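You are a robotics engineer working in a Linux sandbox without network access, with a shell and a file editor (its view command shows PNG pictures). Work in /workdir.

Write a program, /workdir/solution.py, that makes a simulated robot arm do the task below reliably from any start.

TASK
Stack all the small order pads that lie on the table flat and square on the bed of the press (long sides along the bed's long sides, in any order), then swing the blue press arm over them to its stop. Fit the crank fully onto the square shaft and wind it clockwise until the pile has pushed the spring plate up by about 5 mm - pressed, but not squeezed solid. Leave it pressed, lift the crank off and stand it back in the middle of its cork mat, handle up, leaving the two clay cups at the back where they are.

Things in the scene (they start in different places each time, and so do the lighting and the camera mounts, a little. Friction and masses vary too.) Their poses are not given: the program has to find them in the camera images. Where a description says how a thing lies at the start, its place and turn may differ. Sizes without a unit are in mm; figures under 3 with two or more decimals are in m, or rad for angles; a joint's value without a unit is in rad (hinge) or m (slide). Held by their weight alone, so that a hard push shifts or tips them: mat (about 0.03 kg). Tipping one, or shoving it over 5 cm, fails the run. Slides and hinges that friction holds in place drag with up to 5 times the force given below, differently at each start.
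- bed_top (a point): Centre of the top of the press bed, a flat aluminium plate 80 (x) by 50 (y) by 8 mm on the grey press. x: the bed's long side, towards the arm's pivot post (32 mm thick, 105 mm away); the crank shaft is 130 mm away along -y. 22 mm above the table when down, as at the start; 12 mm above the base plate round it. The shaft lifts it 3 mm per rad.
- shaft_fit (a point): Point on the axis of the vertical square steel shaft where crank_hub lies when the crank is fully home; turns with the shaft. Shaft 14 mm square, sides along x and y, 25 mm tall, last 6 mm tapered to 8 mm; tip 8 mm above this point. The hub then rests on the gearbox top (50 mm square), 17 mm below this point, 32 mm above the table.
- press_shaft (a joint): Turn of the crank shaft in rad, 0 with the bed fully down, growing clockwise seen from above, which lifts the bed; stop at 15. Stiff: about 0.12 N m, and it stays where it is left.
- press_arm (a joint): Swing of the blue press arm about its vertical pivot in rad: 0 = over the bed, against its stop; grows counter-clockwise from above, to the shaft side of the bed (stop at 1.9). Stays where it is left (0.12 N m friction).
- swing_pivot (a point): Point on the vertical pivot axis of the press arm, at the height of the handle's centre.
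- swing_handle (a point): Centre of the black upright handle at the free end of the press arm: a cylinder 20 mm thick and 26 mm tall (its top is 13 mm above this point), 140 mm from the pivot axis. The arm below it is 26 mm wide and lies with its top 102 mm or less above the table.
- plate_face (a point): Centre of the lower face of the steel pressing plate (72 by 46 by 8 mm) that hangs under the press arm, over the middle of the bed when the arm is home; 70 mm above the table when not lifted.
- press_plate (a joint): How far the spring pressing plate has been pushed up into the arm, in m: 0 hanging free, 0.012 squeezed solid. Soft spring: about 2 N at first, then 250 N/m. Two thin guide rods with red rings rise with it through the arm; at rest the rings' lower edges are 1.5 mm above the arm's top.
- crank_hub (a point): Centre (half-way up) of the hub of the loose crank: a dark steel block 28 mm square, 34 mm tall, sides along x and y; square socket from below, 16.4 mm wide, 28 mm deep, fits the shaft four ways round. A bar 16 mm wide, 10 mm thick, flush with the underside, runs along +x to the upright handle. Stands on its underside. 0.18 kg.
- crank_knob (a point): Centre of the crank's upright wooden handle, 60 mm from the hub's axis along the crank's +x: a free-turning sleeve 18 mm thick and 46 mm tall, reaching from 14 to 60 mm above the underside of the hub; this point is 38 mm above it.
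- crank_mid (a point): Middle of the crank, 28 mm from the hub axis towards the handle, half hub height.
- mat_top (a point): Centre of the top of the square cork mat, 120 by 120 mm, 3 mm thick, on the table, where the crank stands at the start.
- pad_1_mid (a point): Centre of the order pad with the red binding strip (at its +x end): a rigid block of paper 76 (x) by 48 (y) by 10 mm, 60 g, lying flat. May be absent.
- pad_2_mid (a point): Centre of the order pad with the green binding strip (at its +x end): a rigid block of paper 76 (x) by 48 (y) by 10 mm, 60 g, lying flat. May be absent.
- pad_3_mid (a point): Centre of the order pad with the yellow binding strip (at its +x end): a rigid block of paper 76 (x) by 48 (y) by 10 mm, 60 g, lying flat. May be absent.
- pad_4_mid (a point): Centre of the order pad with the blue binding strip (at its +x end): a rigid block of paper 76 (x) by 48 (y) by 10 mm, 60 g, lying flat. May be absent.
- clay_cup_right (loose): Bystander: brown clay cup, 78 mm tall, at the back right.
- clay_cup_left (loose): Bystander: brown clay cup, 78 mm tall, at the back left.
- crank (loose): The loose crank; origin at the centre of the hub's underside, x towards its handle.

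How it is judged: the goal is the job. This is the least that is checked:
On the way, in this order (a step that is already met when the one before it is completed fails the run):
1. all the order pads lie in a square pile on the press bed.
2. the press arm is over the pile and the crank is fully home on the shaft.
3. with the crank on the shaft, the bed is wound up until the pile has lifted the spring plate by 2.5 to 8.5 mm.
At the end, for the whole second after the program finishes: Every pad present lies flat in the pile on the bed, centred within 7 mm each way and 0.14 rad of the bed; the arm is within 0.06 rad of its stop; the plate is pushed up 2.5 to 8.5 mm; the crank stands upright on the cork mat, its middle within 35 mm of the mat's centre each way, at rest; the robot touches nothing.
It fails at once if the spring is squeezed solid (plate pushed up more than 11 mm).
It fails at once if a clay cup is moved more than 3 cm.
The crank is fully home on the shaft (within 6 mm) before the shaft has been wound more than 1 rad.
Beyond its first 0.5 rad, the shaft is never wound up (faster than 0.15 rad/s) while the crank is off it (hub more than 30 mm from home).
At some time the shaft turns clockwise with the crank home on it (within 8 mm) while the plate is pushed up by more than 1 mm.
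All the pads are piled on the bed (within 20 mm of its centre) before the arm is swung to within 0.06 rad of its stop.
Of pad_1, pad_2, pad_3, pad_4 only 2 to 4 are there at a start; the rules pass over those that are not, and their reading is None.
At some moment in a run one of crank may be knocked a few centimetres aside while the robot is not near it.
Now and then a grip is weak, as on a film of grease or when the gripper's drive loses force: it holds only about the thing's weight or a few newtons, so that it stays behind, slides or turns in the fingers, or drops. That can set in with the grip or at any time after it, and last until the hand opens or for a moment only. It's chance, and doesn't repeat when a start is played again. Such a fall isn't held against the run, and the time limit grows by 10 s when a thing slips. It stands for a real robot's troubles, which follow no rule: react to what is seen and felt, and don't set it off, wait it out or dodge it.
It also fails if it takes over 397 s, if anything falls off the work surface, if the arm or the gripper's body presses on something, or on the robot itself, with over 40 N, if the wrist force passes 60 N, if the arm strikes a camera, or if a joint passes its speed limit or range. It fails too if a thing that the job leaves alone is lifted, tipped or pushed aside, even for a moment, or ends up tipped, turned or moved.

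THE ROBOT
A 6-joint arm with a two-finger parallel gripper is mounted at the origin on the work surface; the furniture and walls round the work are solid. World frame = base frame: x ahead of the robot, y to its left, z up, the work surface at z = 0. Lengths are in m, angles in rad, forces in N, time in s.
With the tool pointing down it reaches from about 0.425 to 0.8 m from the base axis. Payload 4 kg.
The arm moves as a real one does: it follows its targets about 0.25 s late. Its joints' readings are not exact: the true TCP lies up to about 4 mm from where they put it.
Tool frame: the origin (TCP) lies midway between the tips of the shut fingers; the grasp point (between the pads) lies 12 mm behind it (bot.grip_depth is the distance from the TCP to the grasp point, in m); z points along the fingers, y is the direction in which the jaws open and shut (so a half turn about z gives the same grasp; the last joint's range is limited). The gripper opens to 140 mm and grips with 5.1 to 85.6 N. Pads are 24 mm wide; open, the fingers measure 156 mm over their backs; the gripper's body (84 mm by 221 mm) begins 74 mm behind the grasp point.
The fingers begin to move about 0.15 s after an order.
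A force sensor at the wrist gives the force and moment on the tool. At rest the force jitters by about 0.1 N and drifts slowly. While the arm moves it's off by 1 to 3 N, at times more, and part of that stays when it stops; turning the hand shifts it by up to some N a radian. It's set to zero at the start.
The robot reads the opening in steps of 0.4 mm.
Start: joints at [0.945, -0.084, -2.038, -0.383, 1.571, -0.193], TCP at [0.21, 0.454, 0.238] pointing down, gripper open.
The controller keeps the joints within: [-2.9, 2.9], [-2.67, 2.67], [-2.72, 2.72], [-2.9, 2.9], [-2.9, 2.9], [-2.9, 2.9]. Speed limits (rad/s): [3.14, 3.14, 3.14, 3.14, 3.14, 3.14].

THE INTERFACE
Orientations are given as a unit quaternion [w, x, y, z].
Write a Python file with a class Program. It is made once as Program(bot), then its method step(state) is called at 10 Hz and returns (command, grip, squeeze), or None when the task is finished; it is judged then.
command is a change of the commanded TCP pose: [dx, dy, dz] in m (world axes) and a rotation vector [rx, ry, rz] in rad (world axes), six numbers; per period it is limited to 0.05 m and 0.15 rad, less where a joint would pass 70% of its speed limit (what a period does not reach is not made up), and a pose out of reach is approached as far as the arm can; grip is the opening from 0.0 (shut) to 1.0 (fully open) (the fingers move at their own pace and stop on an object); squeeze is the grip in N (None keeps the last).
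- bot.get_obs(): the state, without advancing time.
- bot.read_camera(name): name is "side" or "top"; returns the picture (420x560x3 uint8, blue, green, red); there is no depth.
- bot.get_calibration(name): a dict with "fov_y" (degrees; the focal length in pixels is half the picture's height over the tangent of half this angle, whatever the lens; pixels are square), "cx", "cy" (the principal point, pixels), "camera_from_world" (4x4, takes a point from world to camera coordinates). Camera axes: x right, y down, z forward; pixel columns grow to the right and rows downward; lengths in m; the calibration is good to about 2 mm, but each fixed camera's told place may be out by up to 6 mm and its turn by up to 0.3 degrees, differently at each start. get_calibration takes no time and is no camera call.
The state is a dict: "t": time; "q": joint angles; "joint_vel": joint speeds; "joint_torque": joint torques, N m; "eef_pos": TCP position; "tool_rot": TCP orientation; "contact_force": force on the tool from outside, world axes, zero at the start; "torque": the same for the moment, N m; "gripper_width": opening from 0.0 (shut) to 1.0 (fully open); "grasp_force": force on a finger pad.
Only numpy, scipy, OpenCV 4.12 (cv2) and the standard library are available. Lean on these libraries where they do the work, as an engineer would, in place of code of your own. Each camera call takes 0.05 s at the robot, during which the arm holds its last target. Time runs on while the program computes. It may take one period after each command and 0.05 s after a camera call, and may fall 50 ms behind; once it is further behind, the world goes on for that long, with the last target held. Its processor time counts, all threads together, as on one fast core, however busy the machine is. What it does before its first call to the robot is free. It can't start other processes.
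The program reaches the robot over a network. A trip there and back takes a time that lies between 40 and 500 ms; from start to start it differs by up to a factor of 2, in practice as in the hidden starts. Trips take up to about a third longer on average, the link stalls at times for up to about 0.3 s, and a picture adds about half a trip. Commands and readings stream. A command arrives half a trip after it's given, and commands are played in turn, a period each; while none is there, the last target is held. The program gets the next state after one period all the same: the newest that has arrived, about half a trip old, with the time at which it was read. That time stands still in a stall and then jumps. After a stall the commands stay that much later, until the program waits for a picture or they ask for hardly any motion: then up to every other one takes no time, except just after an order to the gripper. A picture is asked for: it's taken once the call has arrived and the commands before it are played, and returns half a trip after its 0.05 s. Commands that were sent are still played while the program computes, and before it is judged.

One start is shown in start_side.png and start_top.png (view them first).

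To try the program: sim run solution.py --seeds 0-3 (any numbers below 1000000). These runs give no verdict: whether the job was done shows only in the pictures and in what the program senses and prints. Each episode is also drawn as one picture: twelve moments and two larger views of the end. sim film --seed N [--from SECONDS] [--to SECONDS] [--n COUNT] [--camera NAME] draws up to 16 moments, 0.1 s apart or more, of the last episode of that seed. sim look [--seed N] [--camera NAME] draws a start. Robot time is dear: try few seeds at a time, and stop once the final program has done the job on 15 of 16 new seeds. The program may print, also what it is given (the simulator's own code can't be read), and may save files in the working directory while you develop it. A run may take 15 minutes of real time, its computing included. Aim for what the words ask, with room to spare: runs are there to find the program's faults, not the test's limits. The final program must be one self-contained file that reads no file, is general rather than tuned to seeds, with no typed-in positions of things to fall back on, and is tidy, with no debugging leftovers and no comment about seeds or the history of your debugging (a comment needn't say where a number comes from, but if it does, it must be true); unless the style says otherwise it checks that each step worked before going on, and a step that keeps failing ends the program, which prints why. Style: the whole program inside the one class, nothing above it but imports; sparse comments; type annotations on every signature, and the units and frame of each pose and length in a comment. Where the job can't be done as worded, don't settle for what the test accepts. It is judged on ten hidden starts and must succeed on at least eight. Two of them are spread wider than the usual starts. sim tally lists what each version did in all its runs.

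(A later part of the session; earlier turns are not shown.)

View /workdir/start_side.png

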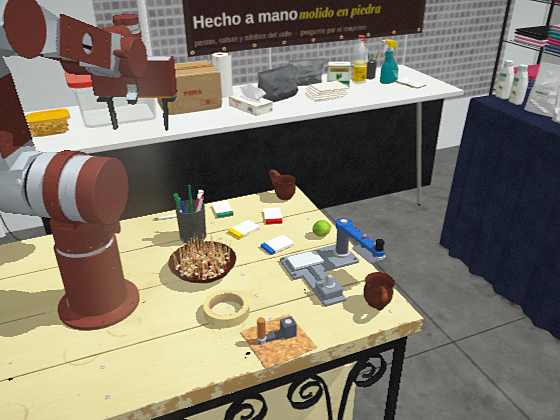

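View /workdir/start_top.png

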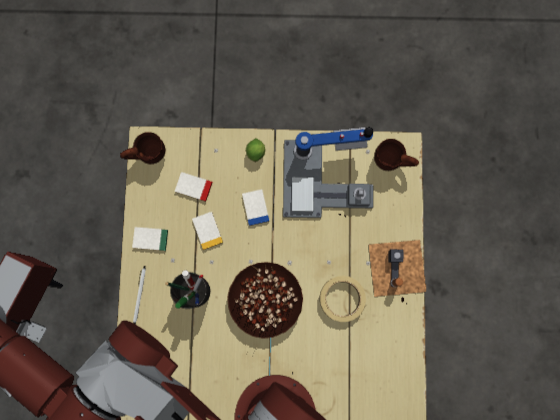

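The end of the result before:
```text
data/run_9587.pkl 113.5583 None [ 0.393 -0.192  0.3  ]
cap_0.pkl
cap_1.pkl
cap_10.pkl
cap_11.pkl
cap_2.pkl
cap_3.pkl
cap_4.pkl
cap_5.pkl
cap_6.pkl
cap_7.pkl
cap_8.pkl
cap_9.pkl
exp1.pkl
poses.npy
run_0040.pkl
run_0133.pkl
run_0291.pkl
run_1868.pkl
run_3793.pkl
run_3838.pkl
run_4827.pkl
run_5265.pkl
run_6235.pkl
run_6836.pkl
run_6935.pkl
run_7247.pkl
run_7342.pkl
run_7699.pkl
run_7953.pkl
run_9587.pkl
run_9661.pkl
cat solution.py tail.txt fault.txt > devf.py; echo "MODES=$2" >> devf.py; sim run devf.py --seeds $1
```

```bash
cd /workdir && md5sum solution.py && sim run solution.py --seeds 1000-1003
```

```text
747f186f4c266f4624e79d893777d1ac  solution.py
seed 1000: ran (198.21 s, 2.17 s of it while the program computed)
  peaks (forces smoothed over 0.04 s; joint_speed as a share of its limit): {'wrist_N': 20.62, 'joint_speed': 0.44}
  printed:
    [ 30.0 s] camera to robot offset [-6.2 -1.9 -2.1] mm
    [ 47.2 s] red pad is (2.6, 0.7) mm, 0.02 rad off the bed
    [ 64.3 s] yellow pad is (-1.5, 0.8) mm, 0.02 rad off the bed
    [ 82.0 s] green pad is (-2.8, 0.5) mm, 0.02 rad off the bed
    [ 82.0 s] press arm at 1.714 rad
    [ 97.5 s] press arm at 0.002 rad
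    [141.8 s] crank is home on the shaft
    [170.6 s] plate lifted 5.0 mm by the turns, 5.7 mm by its ring
    [195.7 s] crank is [-2.  2.] mm off the mat's centre
    [195.7 s] done
seed 1001: ran (222.14 s, 2.16 s of it while the program computed)
  peaks (forces smoothed over 0.04 s; joint_speed as a share of its limit): {'wrist_N': 26.56, 'joint_speed': 0.45}
  printed:
    [ 33.6 s] camera to robot offset [-1.   7.6 -2.3] mm
    [ 52.2 s] red pad is (-0.9, 0.6) mm, 0.01 rad off the bed
    [ 73.3 s] green pad is (-0.5, 0.4) mm, 0.01 rad off the bed
    [ 93.7 s] yellow pad is (-1.9, 0.5) mm, -0.00 rad off the bed
    [ 93.7 s] press arm at 1.526 rad
    [111.2 s] press arm at 0.002 rad
    [157.1 s] crank is home on the shaft
    [190.5 s] plate lifted 5.0 mm by the turns, 5.0 mm by its ring
    [219.0 s] crank is [-1.  2.] mm off the mat's centre
    [219.0 s] done
seed 1002: ran (213.01 s, 2.27 s of it while the program computed)
  peaks (forces smoothed over 0.04 s; joint_speed as a share of its limit): {'wrist_N': 20.86, 'joint_speed': 0.62}
  printed:
    [ 29.8 s] camera to robot offset [-5.2  5.2 -2.1] mm
    [ 46.5 s] red pad is (-0.2, 0.6) mm, 0.01 rad off the bed
    [ 65.1 s] yellow pad is (-1.8, 0.3) mm, 0.00 rad off the bed
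    [ 84.0 s] blue pad is (3.8, -0.0) mm, -0.01 rad off the bed
    [103.0 s] green pad is (1.0, 0.6) mm, 0.00 rad off the bed
    [103.0 s] press arm at 1.470 rad
    [118.7 s] press arm at 0.006 rad
    [165.7 s] crank is home on the shaft
    [182.0 s] plate lifted 5.1 mm by the turns, 5.1 mm by its ring
    [210.4 s] crank is [2. 3.] mm off the mat's centre
    [210.4 s] done
seed 1003: ran (215.17 s, 2.83 s of it while the program computed)
  peaks (forces smoothed over 0.04 s; joint_speed as a share of its limit): {'wrist_N': 20.23, 'joint_speed': 0.58}
  printed:
    [ 30.7 s] camera to robot offset [-3.8 -4.1 -2.2] mm
    [ 48.3 s] green pad is (-0.1, 0.4) mm, -0.01 rad off the bed
    [ 67.3 s] red pad is (-1.8, 0.5) mm, 0.02 rad off the bed
    [ 85.6 s] yellow pad is (-0.9, -0.0) mm, -0.00 rad off the bed
    [105.2 s] blue pad is (-0.6, -0.2) mm, -0.00 rad off the bed
    [105.2 s] press arm at 1.514 rad
    [120.7 s] press arm at 0.004 rad
    [166.0 s] crank is home on the shaft
    [182.9 s] plate lifted 5.0 mm by the turns, 5.8 mm by its ring
    [212.5 s] crank is [-1.  2.] mm off the mat's centre
    [212.5 s] done
seed 1000 drawn, picture: /workdir/pics/film_45_1000.png
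seed 1001 drawn, picture: /workdir/pics/film_45_1001.png
seed 1002 drawn, picture: /workdir/pics/film_45_1002.png
seed 1003 drawn, picture: /workdir/pics/film_45_1003.png
4 run
```

View /workdir/pics/film_45_1000.png

View /workdir/pics/film_45_1001.png

View /workdir/pics/film_45_1002.png

View /workdir/pics/film_45_1003.png

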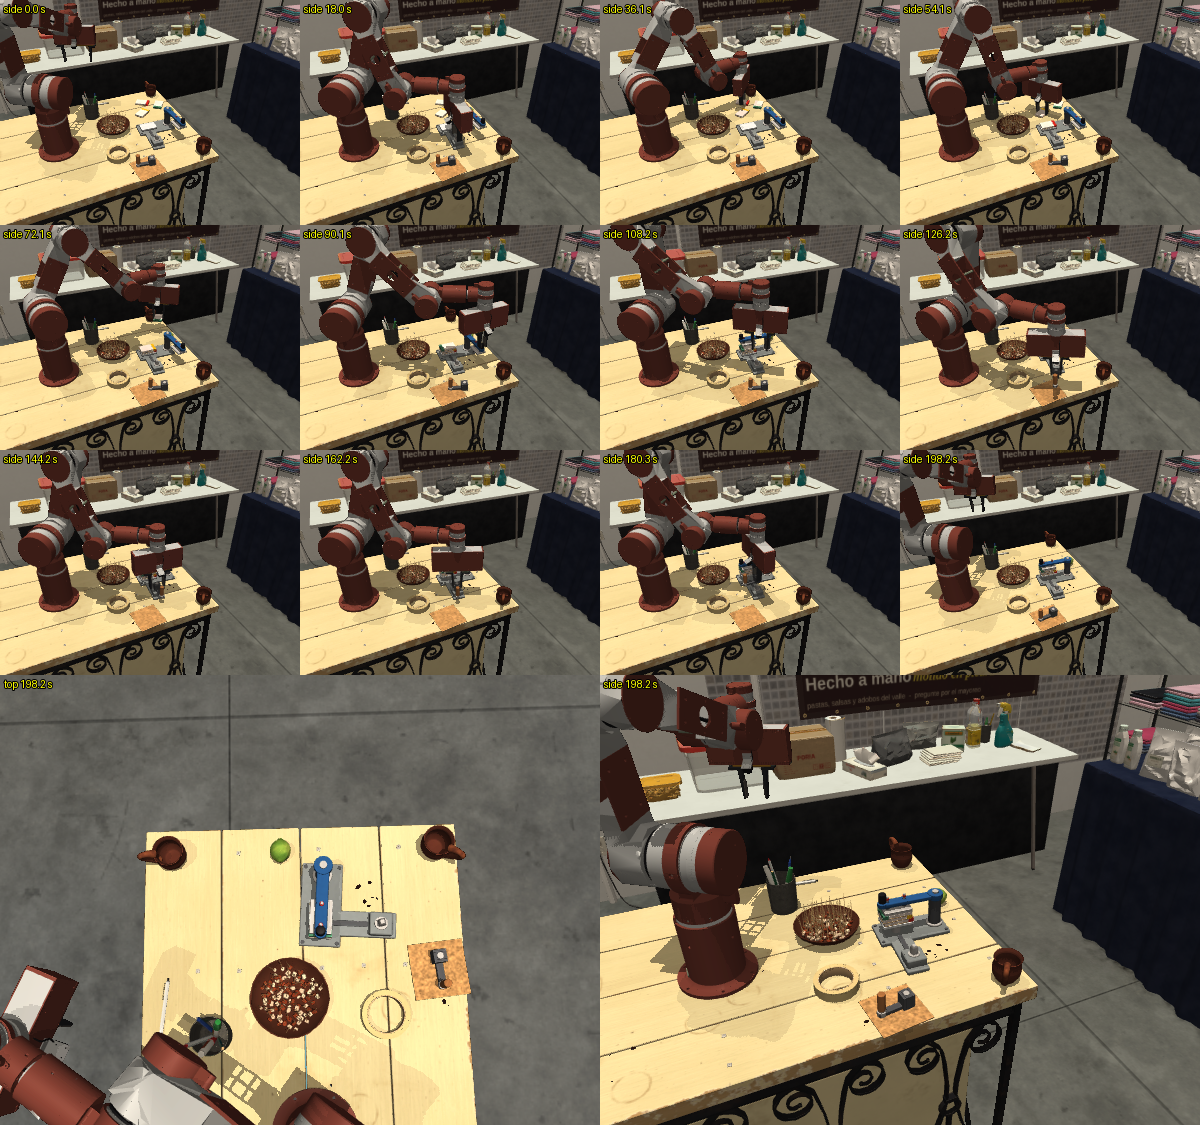

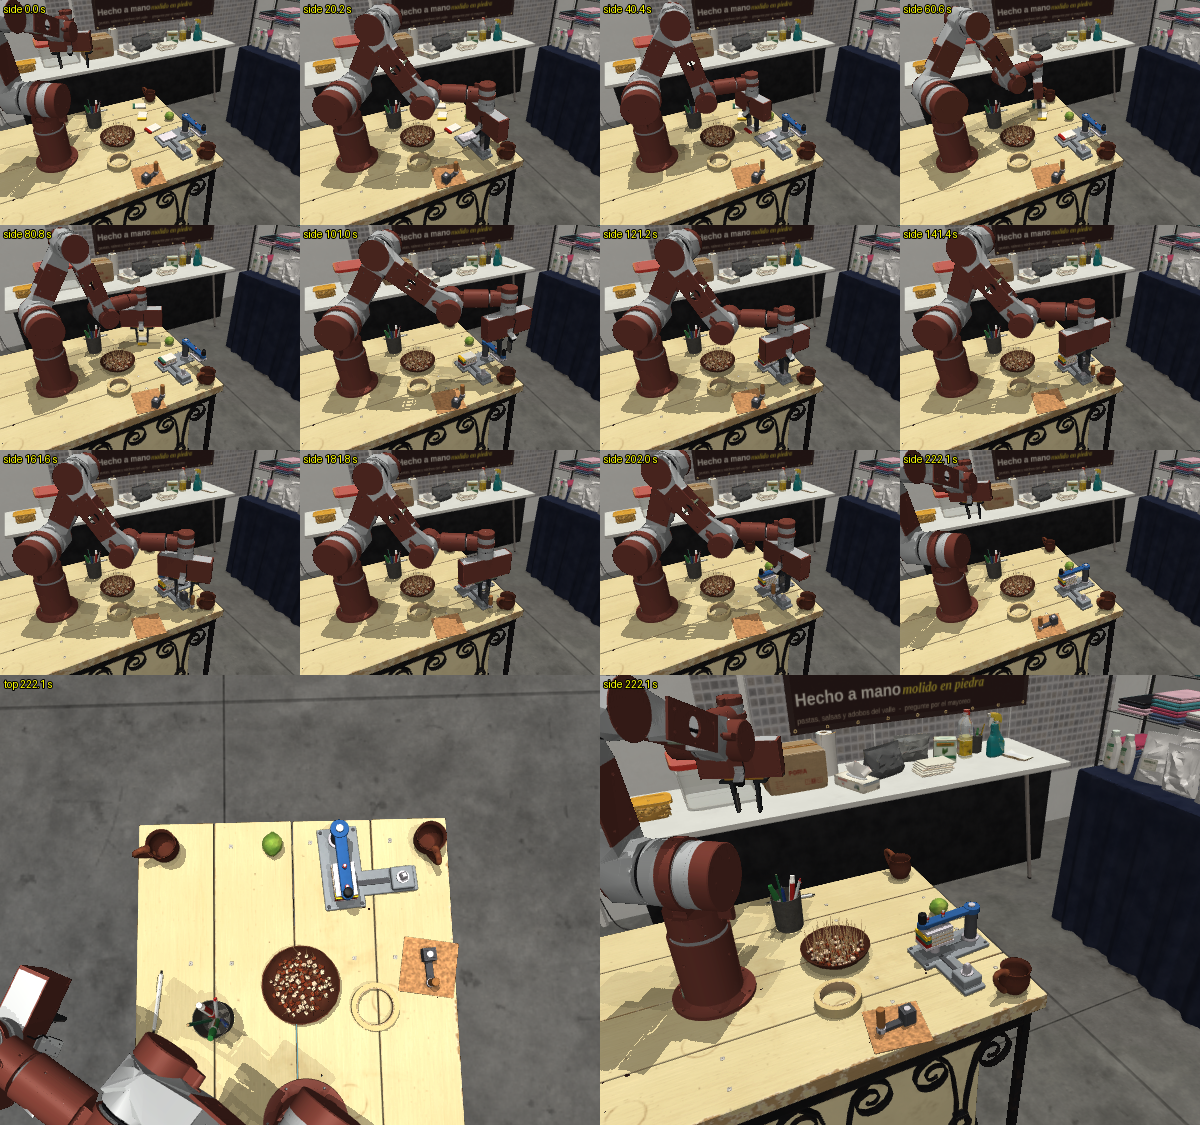

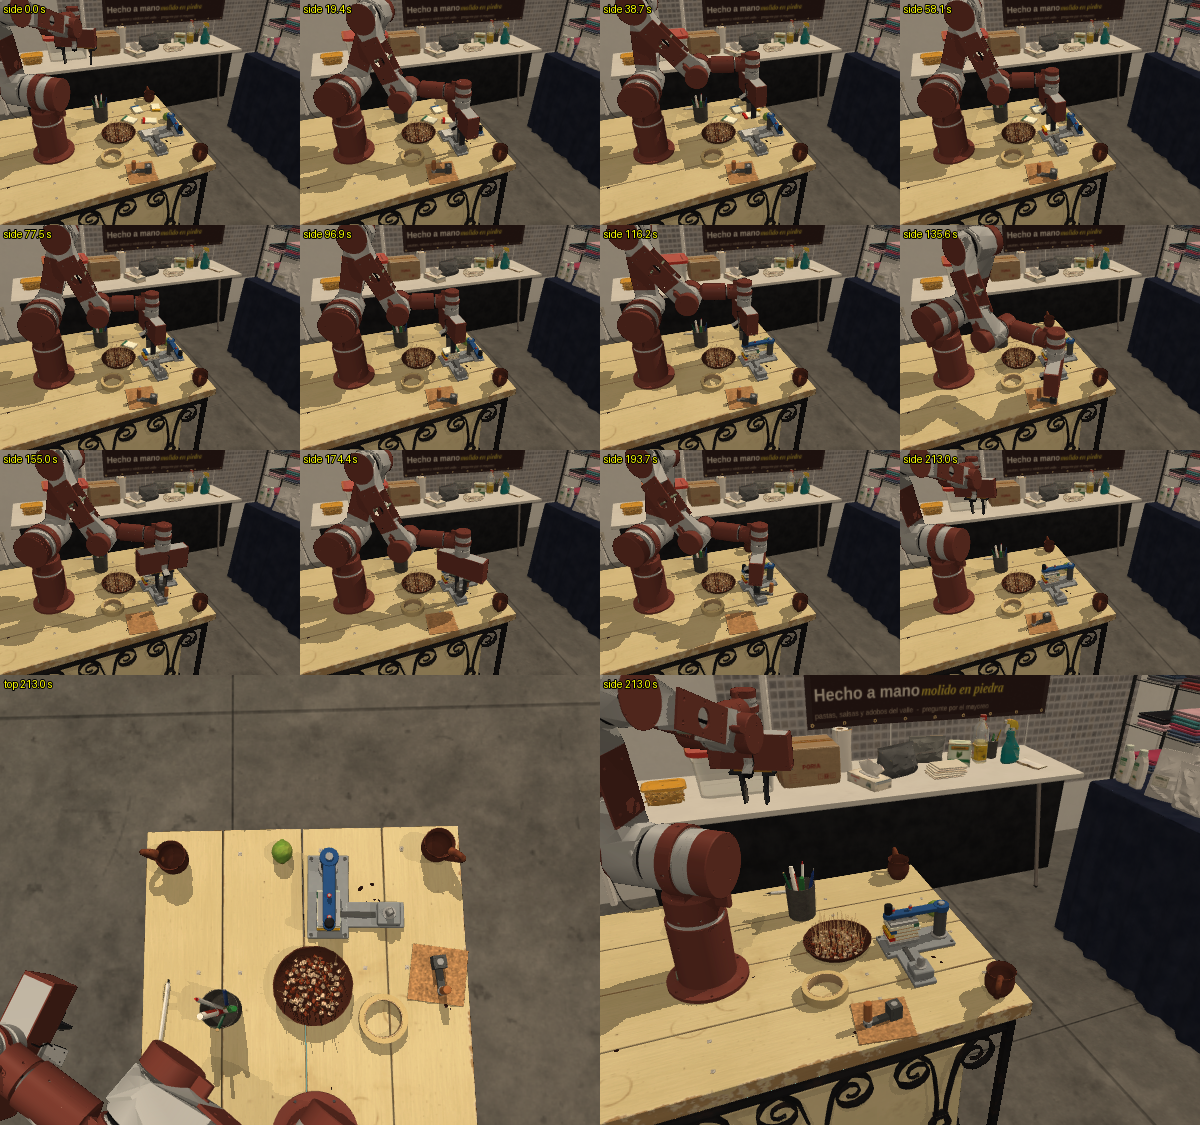

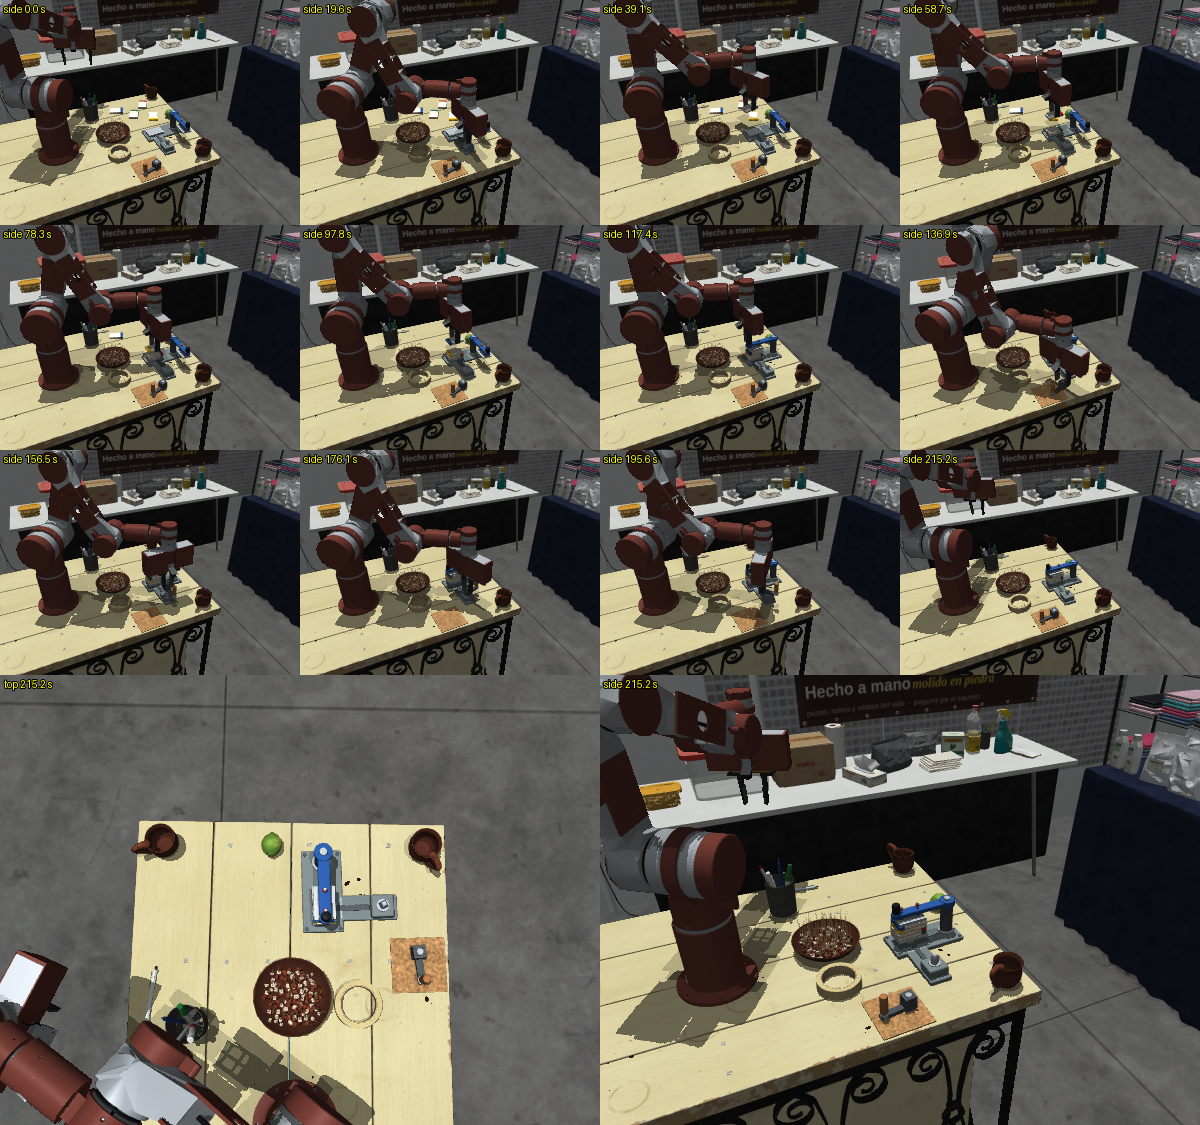

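```bash
cd /workdir && sim run solution.py --seeds 1004-1007
```

```text
seed 1004: ran (260.85 s, 2.42 s of it while the program computed)
  peaks (forces smoothed over 0.04 s; joint_speed as a share of its limit): {'wrist_N': 20.65, 'joint_speed': 0.44}
  printed:
    [ 34.5 s] camera to robot offset [ 0.7  7.3 -2.2] mm
    [ 53.8 s] green pad is (-0.4, 0.5) mm, 0.00 rad off the bed
    [ 74.3 s] blue pad is (-0.0, 0.1) mm, 0.04 rad off the bed
    [ 95.5 s] red pad is (1.6, 0.2) mm, 0.00 rad off the bed
    [ 95.5 s] press arm at 1.710 rad
    [113.2 s] press arm at -0.002 rad
    [123.5 s] the crank stands against the press
    [199.1 s] crank is home on the shaft
    [229.7 s] plate lifted 4.9 mm by the turns, 4.6 mm by its ring
    [257.6 s] crank is [1. 2.] mm off the mat's centre
    [257.6 s] done
seed 1005: ran (187.82 s, 2.06 s of it while the program computed)
  peaks (forces smoothed over 0.04 s; joint_speed as a share of its limit): {'wrist_N': 25.82, 'joint_speed': 0.68}
  printed:
    [ 29.1 s] camera to robot offset [ 3.   7.2 -2. ] mm
    [ 46.5 s] red pad is (2.9, 0.8) mm, 0.01 rad off the bed
    [ 66.7 s] blue pad is (0.8, 0.8) mm, 0.01 rad off the bed
    [ 85.3 s] yellow pad is (0.5, -1.1) mm, 0.02 rad off the bed
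    [ 85.3 s] press arm at 1.600 rad
    [100.1 s] press arm at -0.008 rad
    [132.9 s] crank is home on the shaft
    [161.3 s] plate lifted 5.0 mm by the turns, 5.8 mm by its ring
    [185.4 s] crank is [-1.  3.] mm off the mat's centre
    [185.4 s] done
seed 1006: ran (210.15 s, 1.52 s of it while the program computed)
  peaks (forces smoothed over 0.04 s; joint_speed as a share of its limit): {'wrist_N': 20.95, 'joint_speed': 0.44}
  printed:
    [ 28.8 s] camera to robot offset [-2.3 -0.8 -2.3] mm
    [ 45.9 s] green pad is (0.2, 0.7) mm, 0.00 rad off the bed
    [ 64.3 s] red pad is (3.7, 0.9) mm, 0.01 rad off the bed
    [ 82.6 s] yellow pad is (-1.6, 1.1) mm, 0.00 rad off the bed
    [ 82.6 s] press arm at 1.580 rad
    [ 98.6 s] press arm at -0.002 rad
    [140.3 s] crank is home on the shaft
    [181.8 s] plate lifted 4.9 mm by the turns, 4.8 mm by its ring
    [207.6 s] crank is [-2.  2.] mm off the mat's centre
    [207.6 s] done
seed 1007: ran (197.92 s, 1.58 s of it while the program computed)
  peaks (forces smoothed over 0.04 s; joint_speed as a share of its limit): {'wrist_N': 23.28, 'joint_speed': 0.61}
  printed:
    [ 30.1 s] camera to robot offset [-0.1  3.3 -2. ] mm
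    [ 47.4 s] blue pad is (-1.6, 0.7) mm, 0.00 rad off the bed
    [ 66.7 s] red pad is (2.8, 0.8) mm, 0.01 rad off the bed
    [ 85.2 s] yellow pad is (1.1, -0.4) mm, 0.01 rad off the bed
    [ 85.2 s] press arm at 1.448 rad
    [100.7 s] press arm at -0.004 rad
    [139.3 s] crank is home on the shaft
    [169.0 s] plate lifted 5.0 mm by the turns, 5.4 mm by its ring
    [195.1 s] crank is [-1.  1.] mm off the mat's centre
    [195.1 s] done
seed 1004 drawn, picture: /workdir/pics/film_49_1004.png
seed 1005 drawn, picture: /workdir/pics/film_49_1005.png
seed 1006 drawn, picture: /workdir/pics/film_49_1006.png
seed 1007 drawn, picture: /workdir/pics/film_49_1007.png
4 run
```

View /workdir/pics/film_49_1004.png

View /workdir/pics/film_49_1005.png

View /workdir/pics/film_49_1006.png

View /workdir/pics/film_49_1007.png

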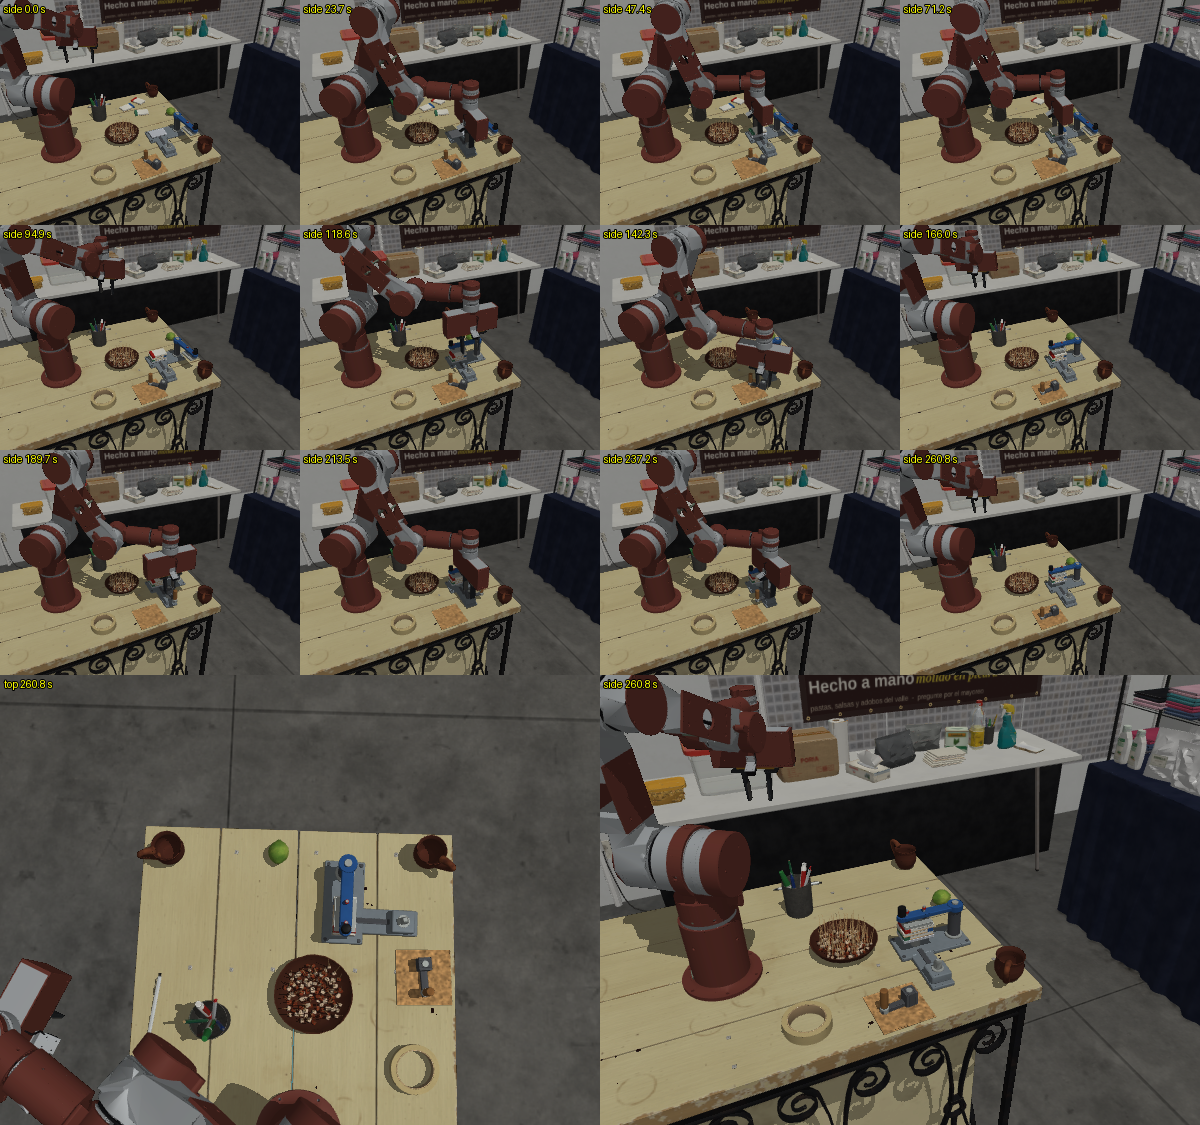

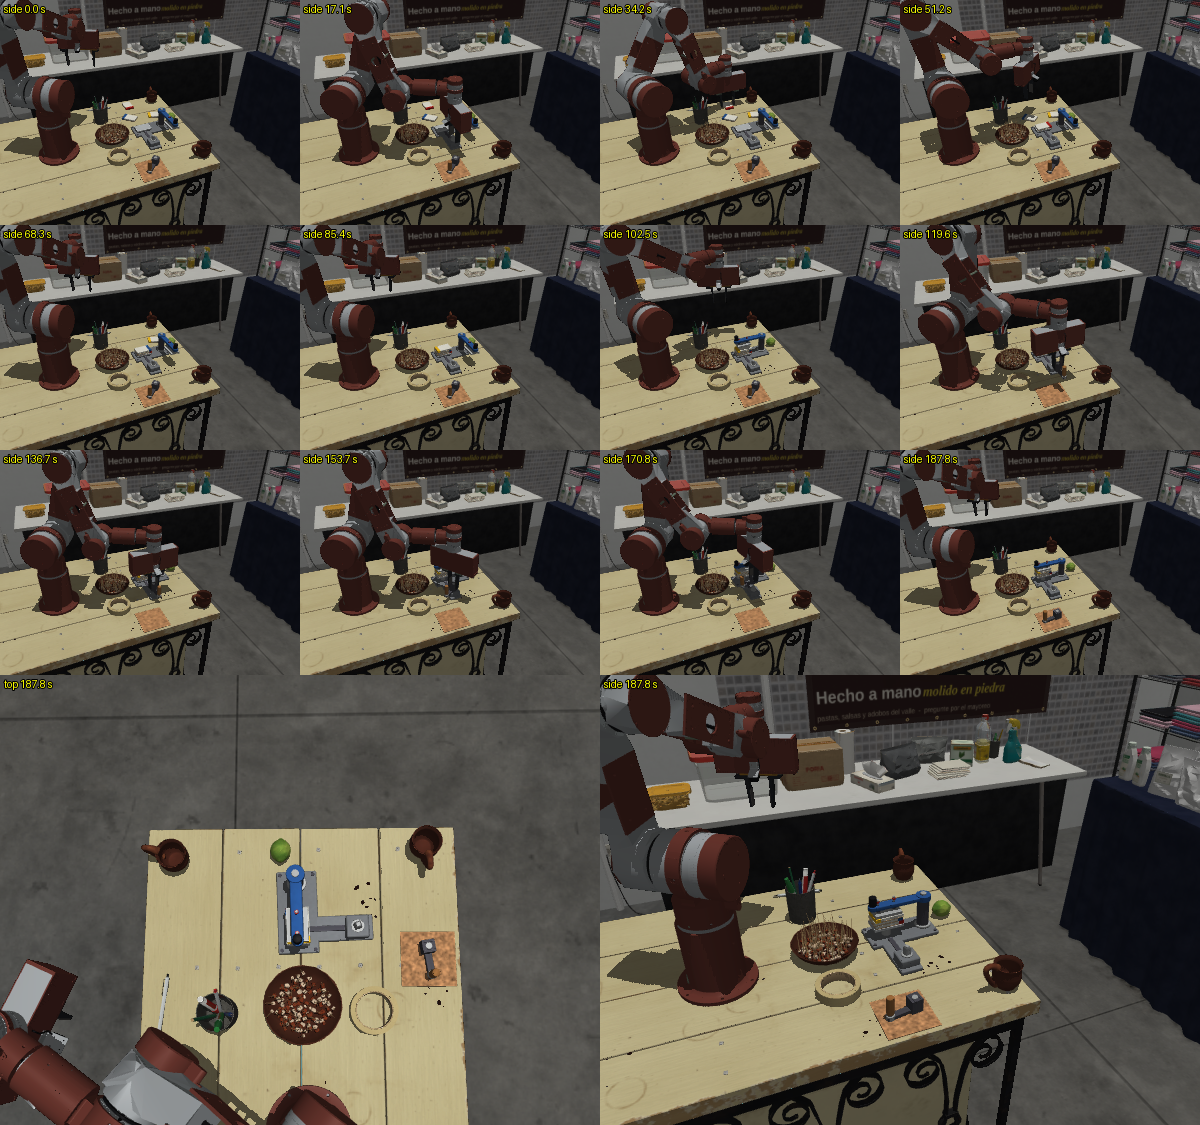

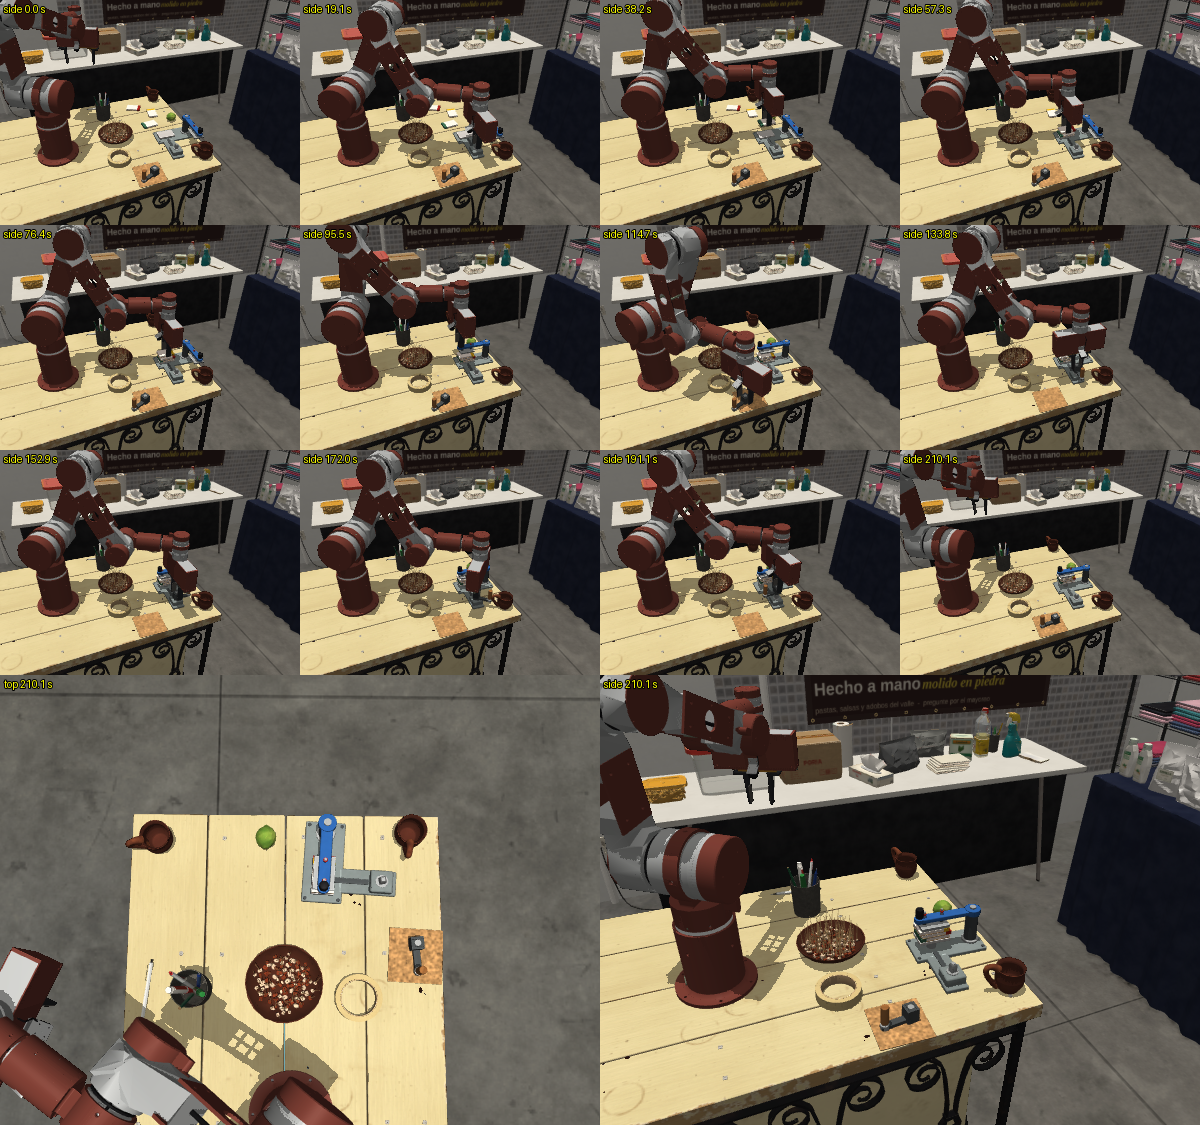

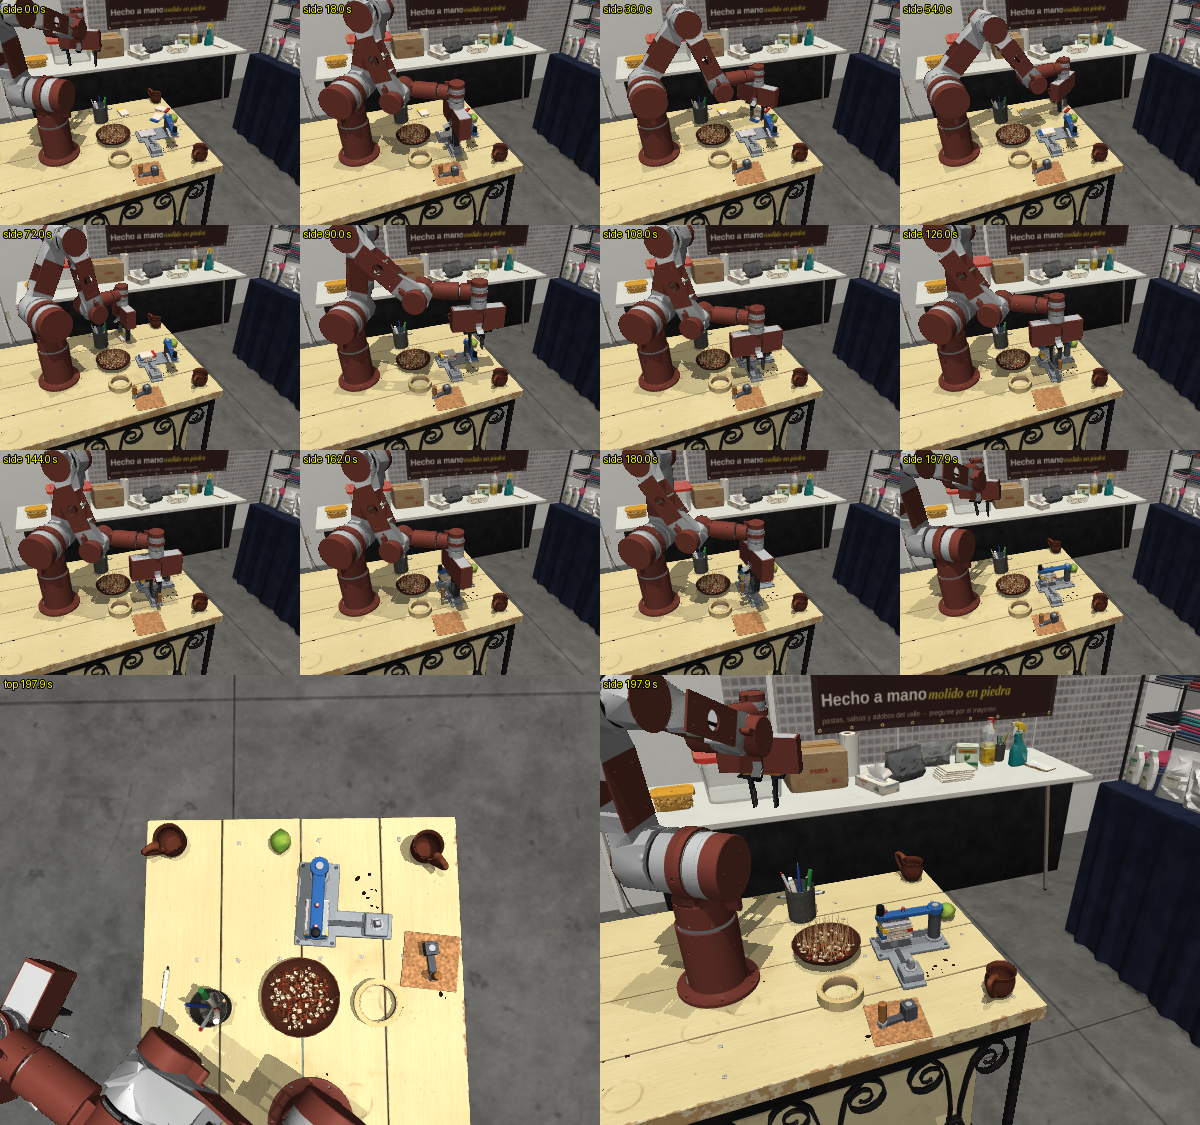

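```bash
cd /workdir && sim film --seed 1006 --from 141 --to 183 --n 16 --camera top; sim look --seed 1006 --camera top
```

```text
picture: /workdir/pics/part_2_1006.png
picture: /workdir/pics/look_107.png
```

View /workdir/pics/part_2_1006.png

```bash
cd /workdir && python -c "
import cv2,numpy as np
a=cv2.imread('pics/look_107.png');f=cv2.imread('pics/film_49_1006.png');print(a.shape,f.shape)
b=f[675:,:600];a=cv2.resize(a,(600,450))
c=lambda i:cv2.resize(i[120:260,320:460],None,fx=5,fy=5,interpolation=cv2.INTER_CUBIC)
cv2.imwrite('pics/a.png',np.hstack([c(a),c(b),c(cv2.absdiff(a,b))]))"
```

View /workdir/pics/a.png

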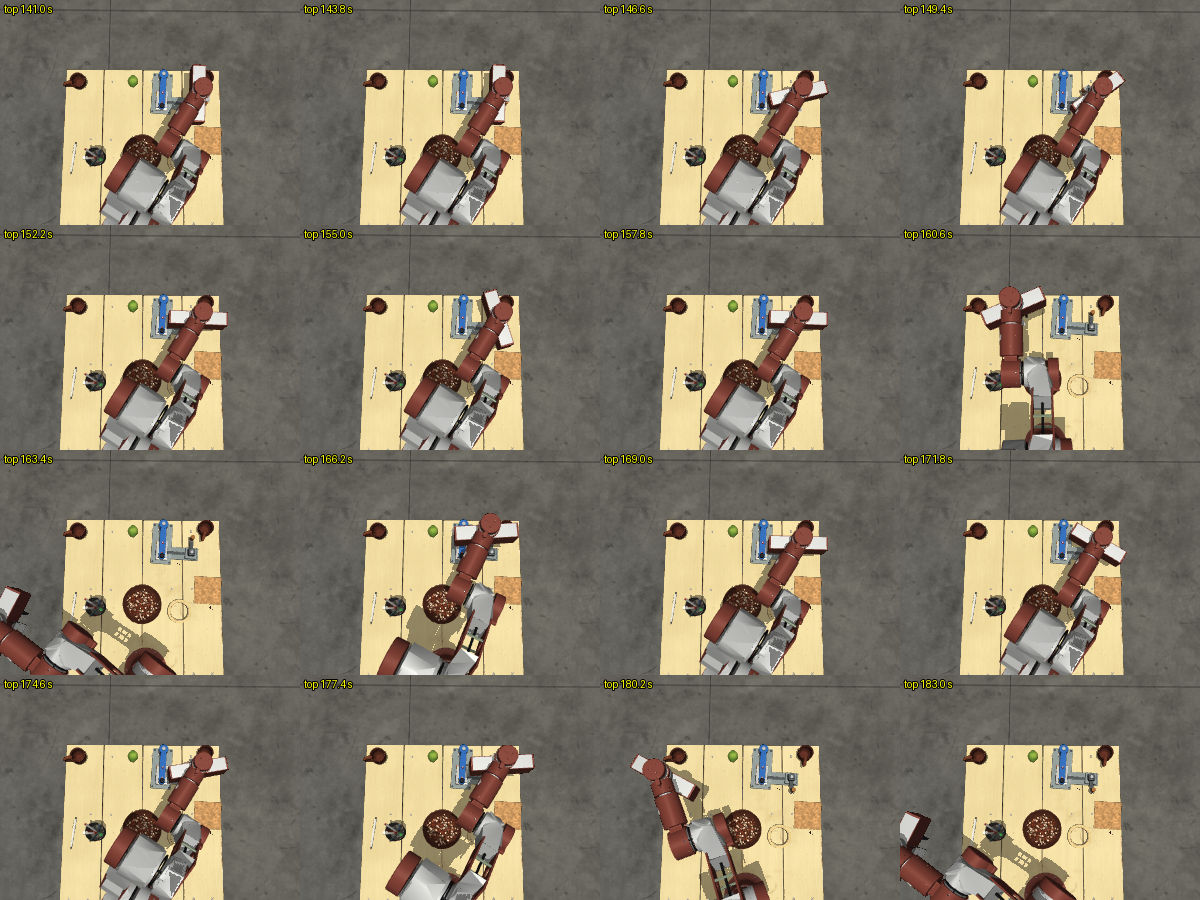

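```text
(420, 560, 3) (1125, 1200, 3)
```

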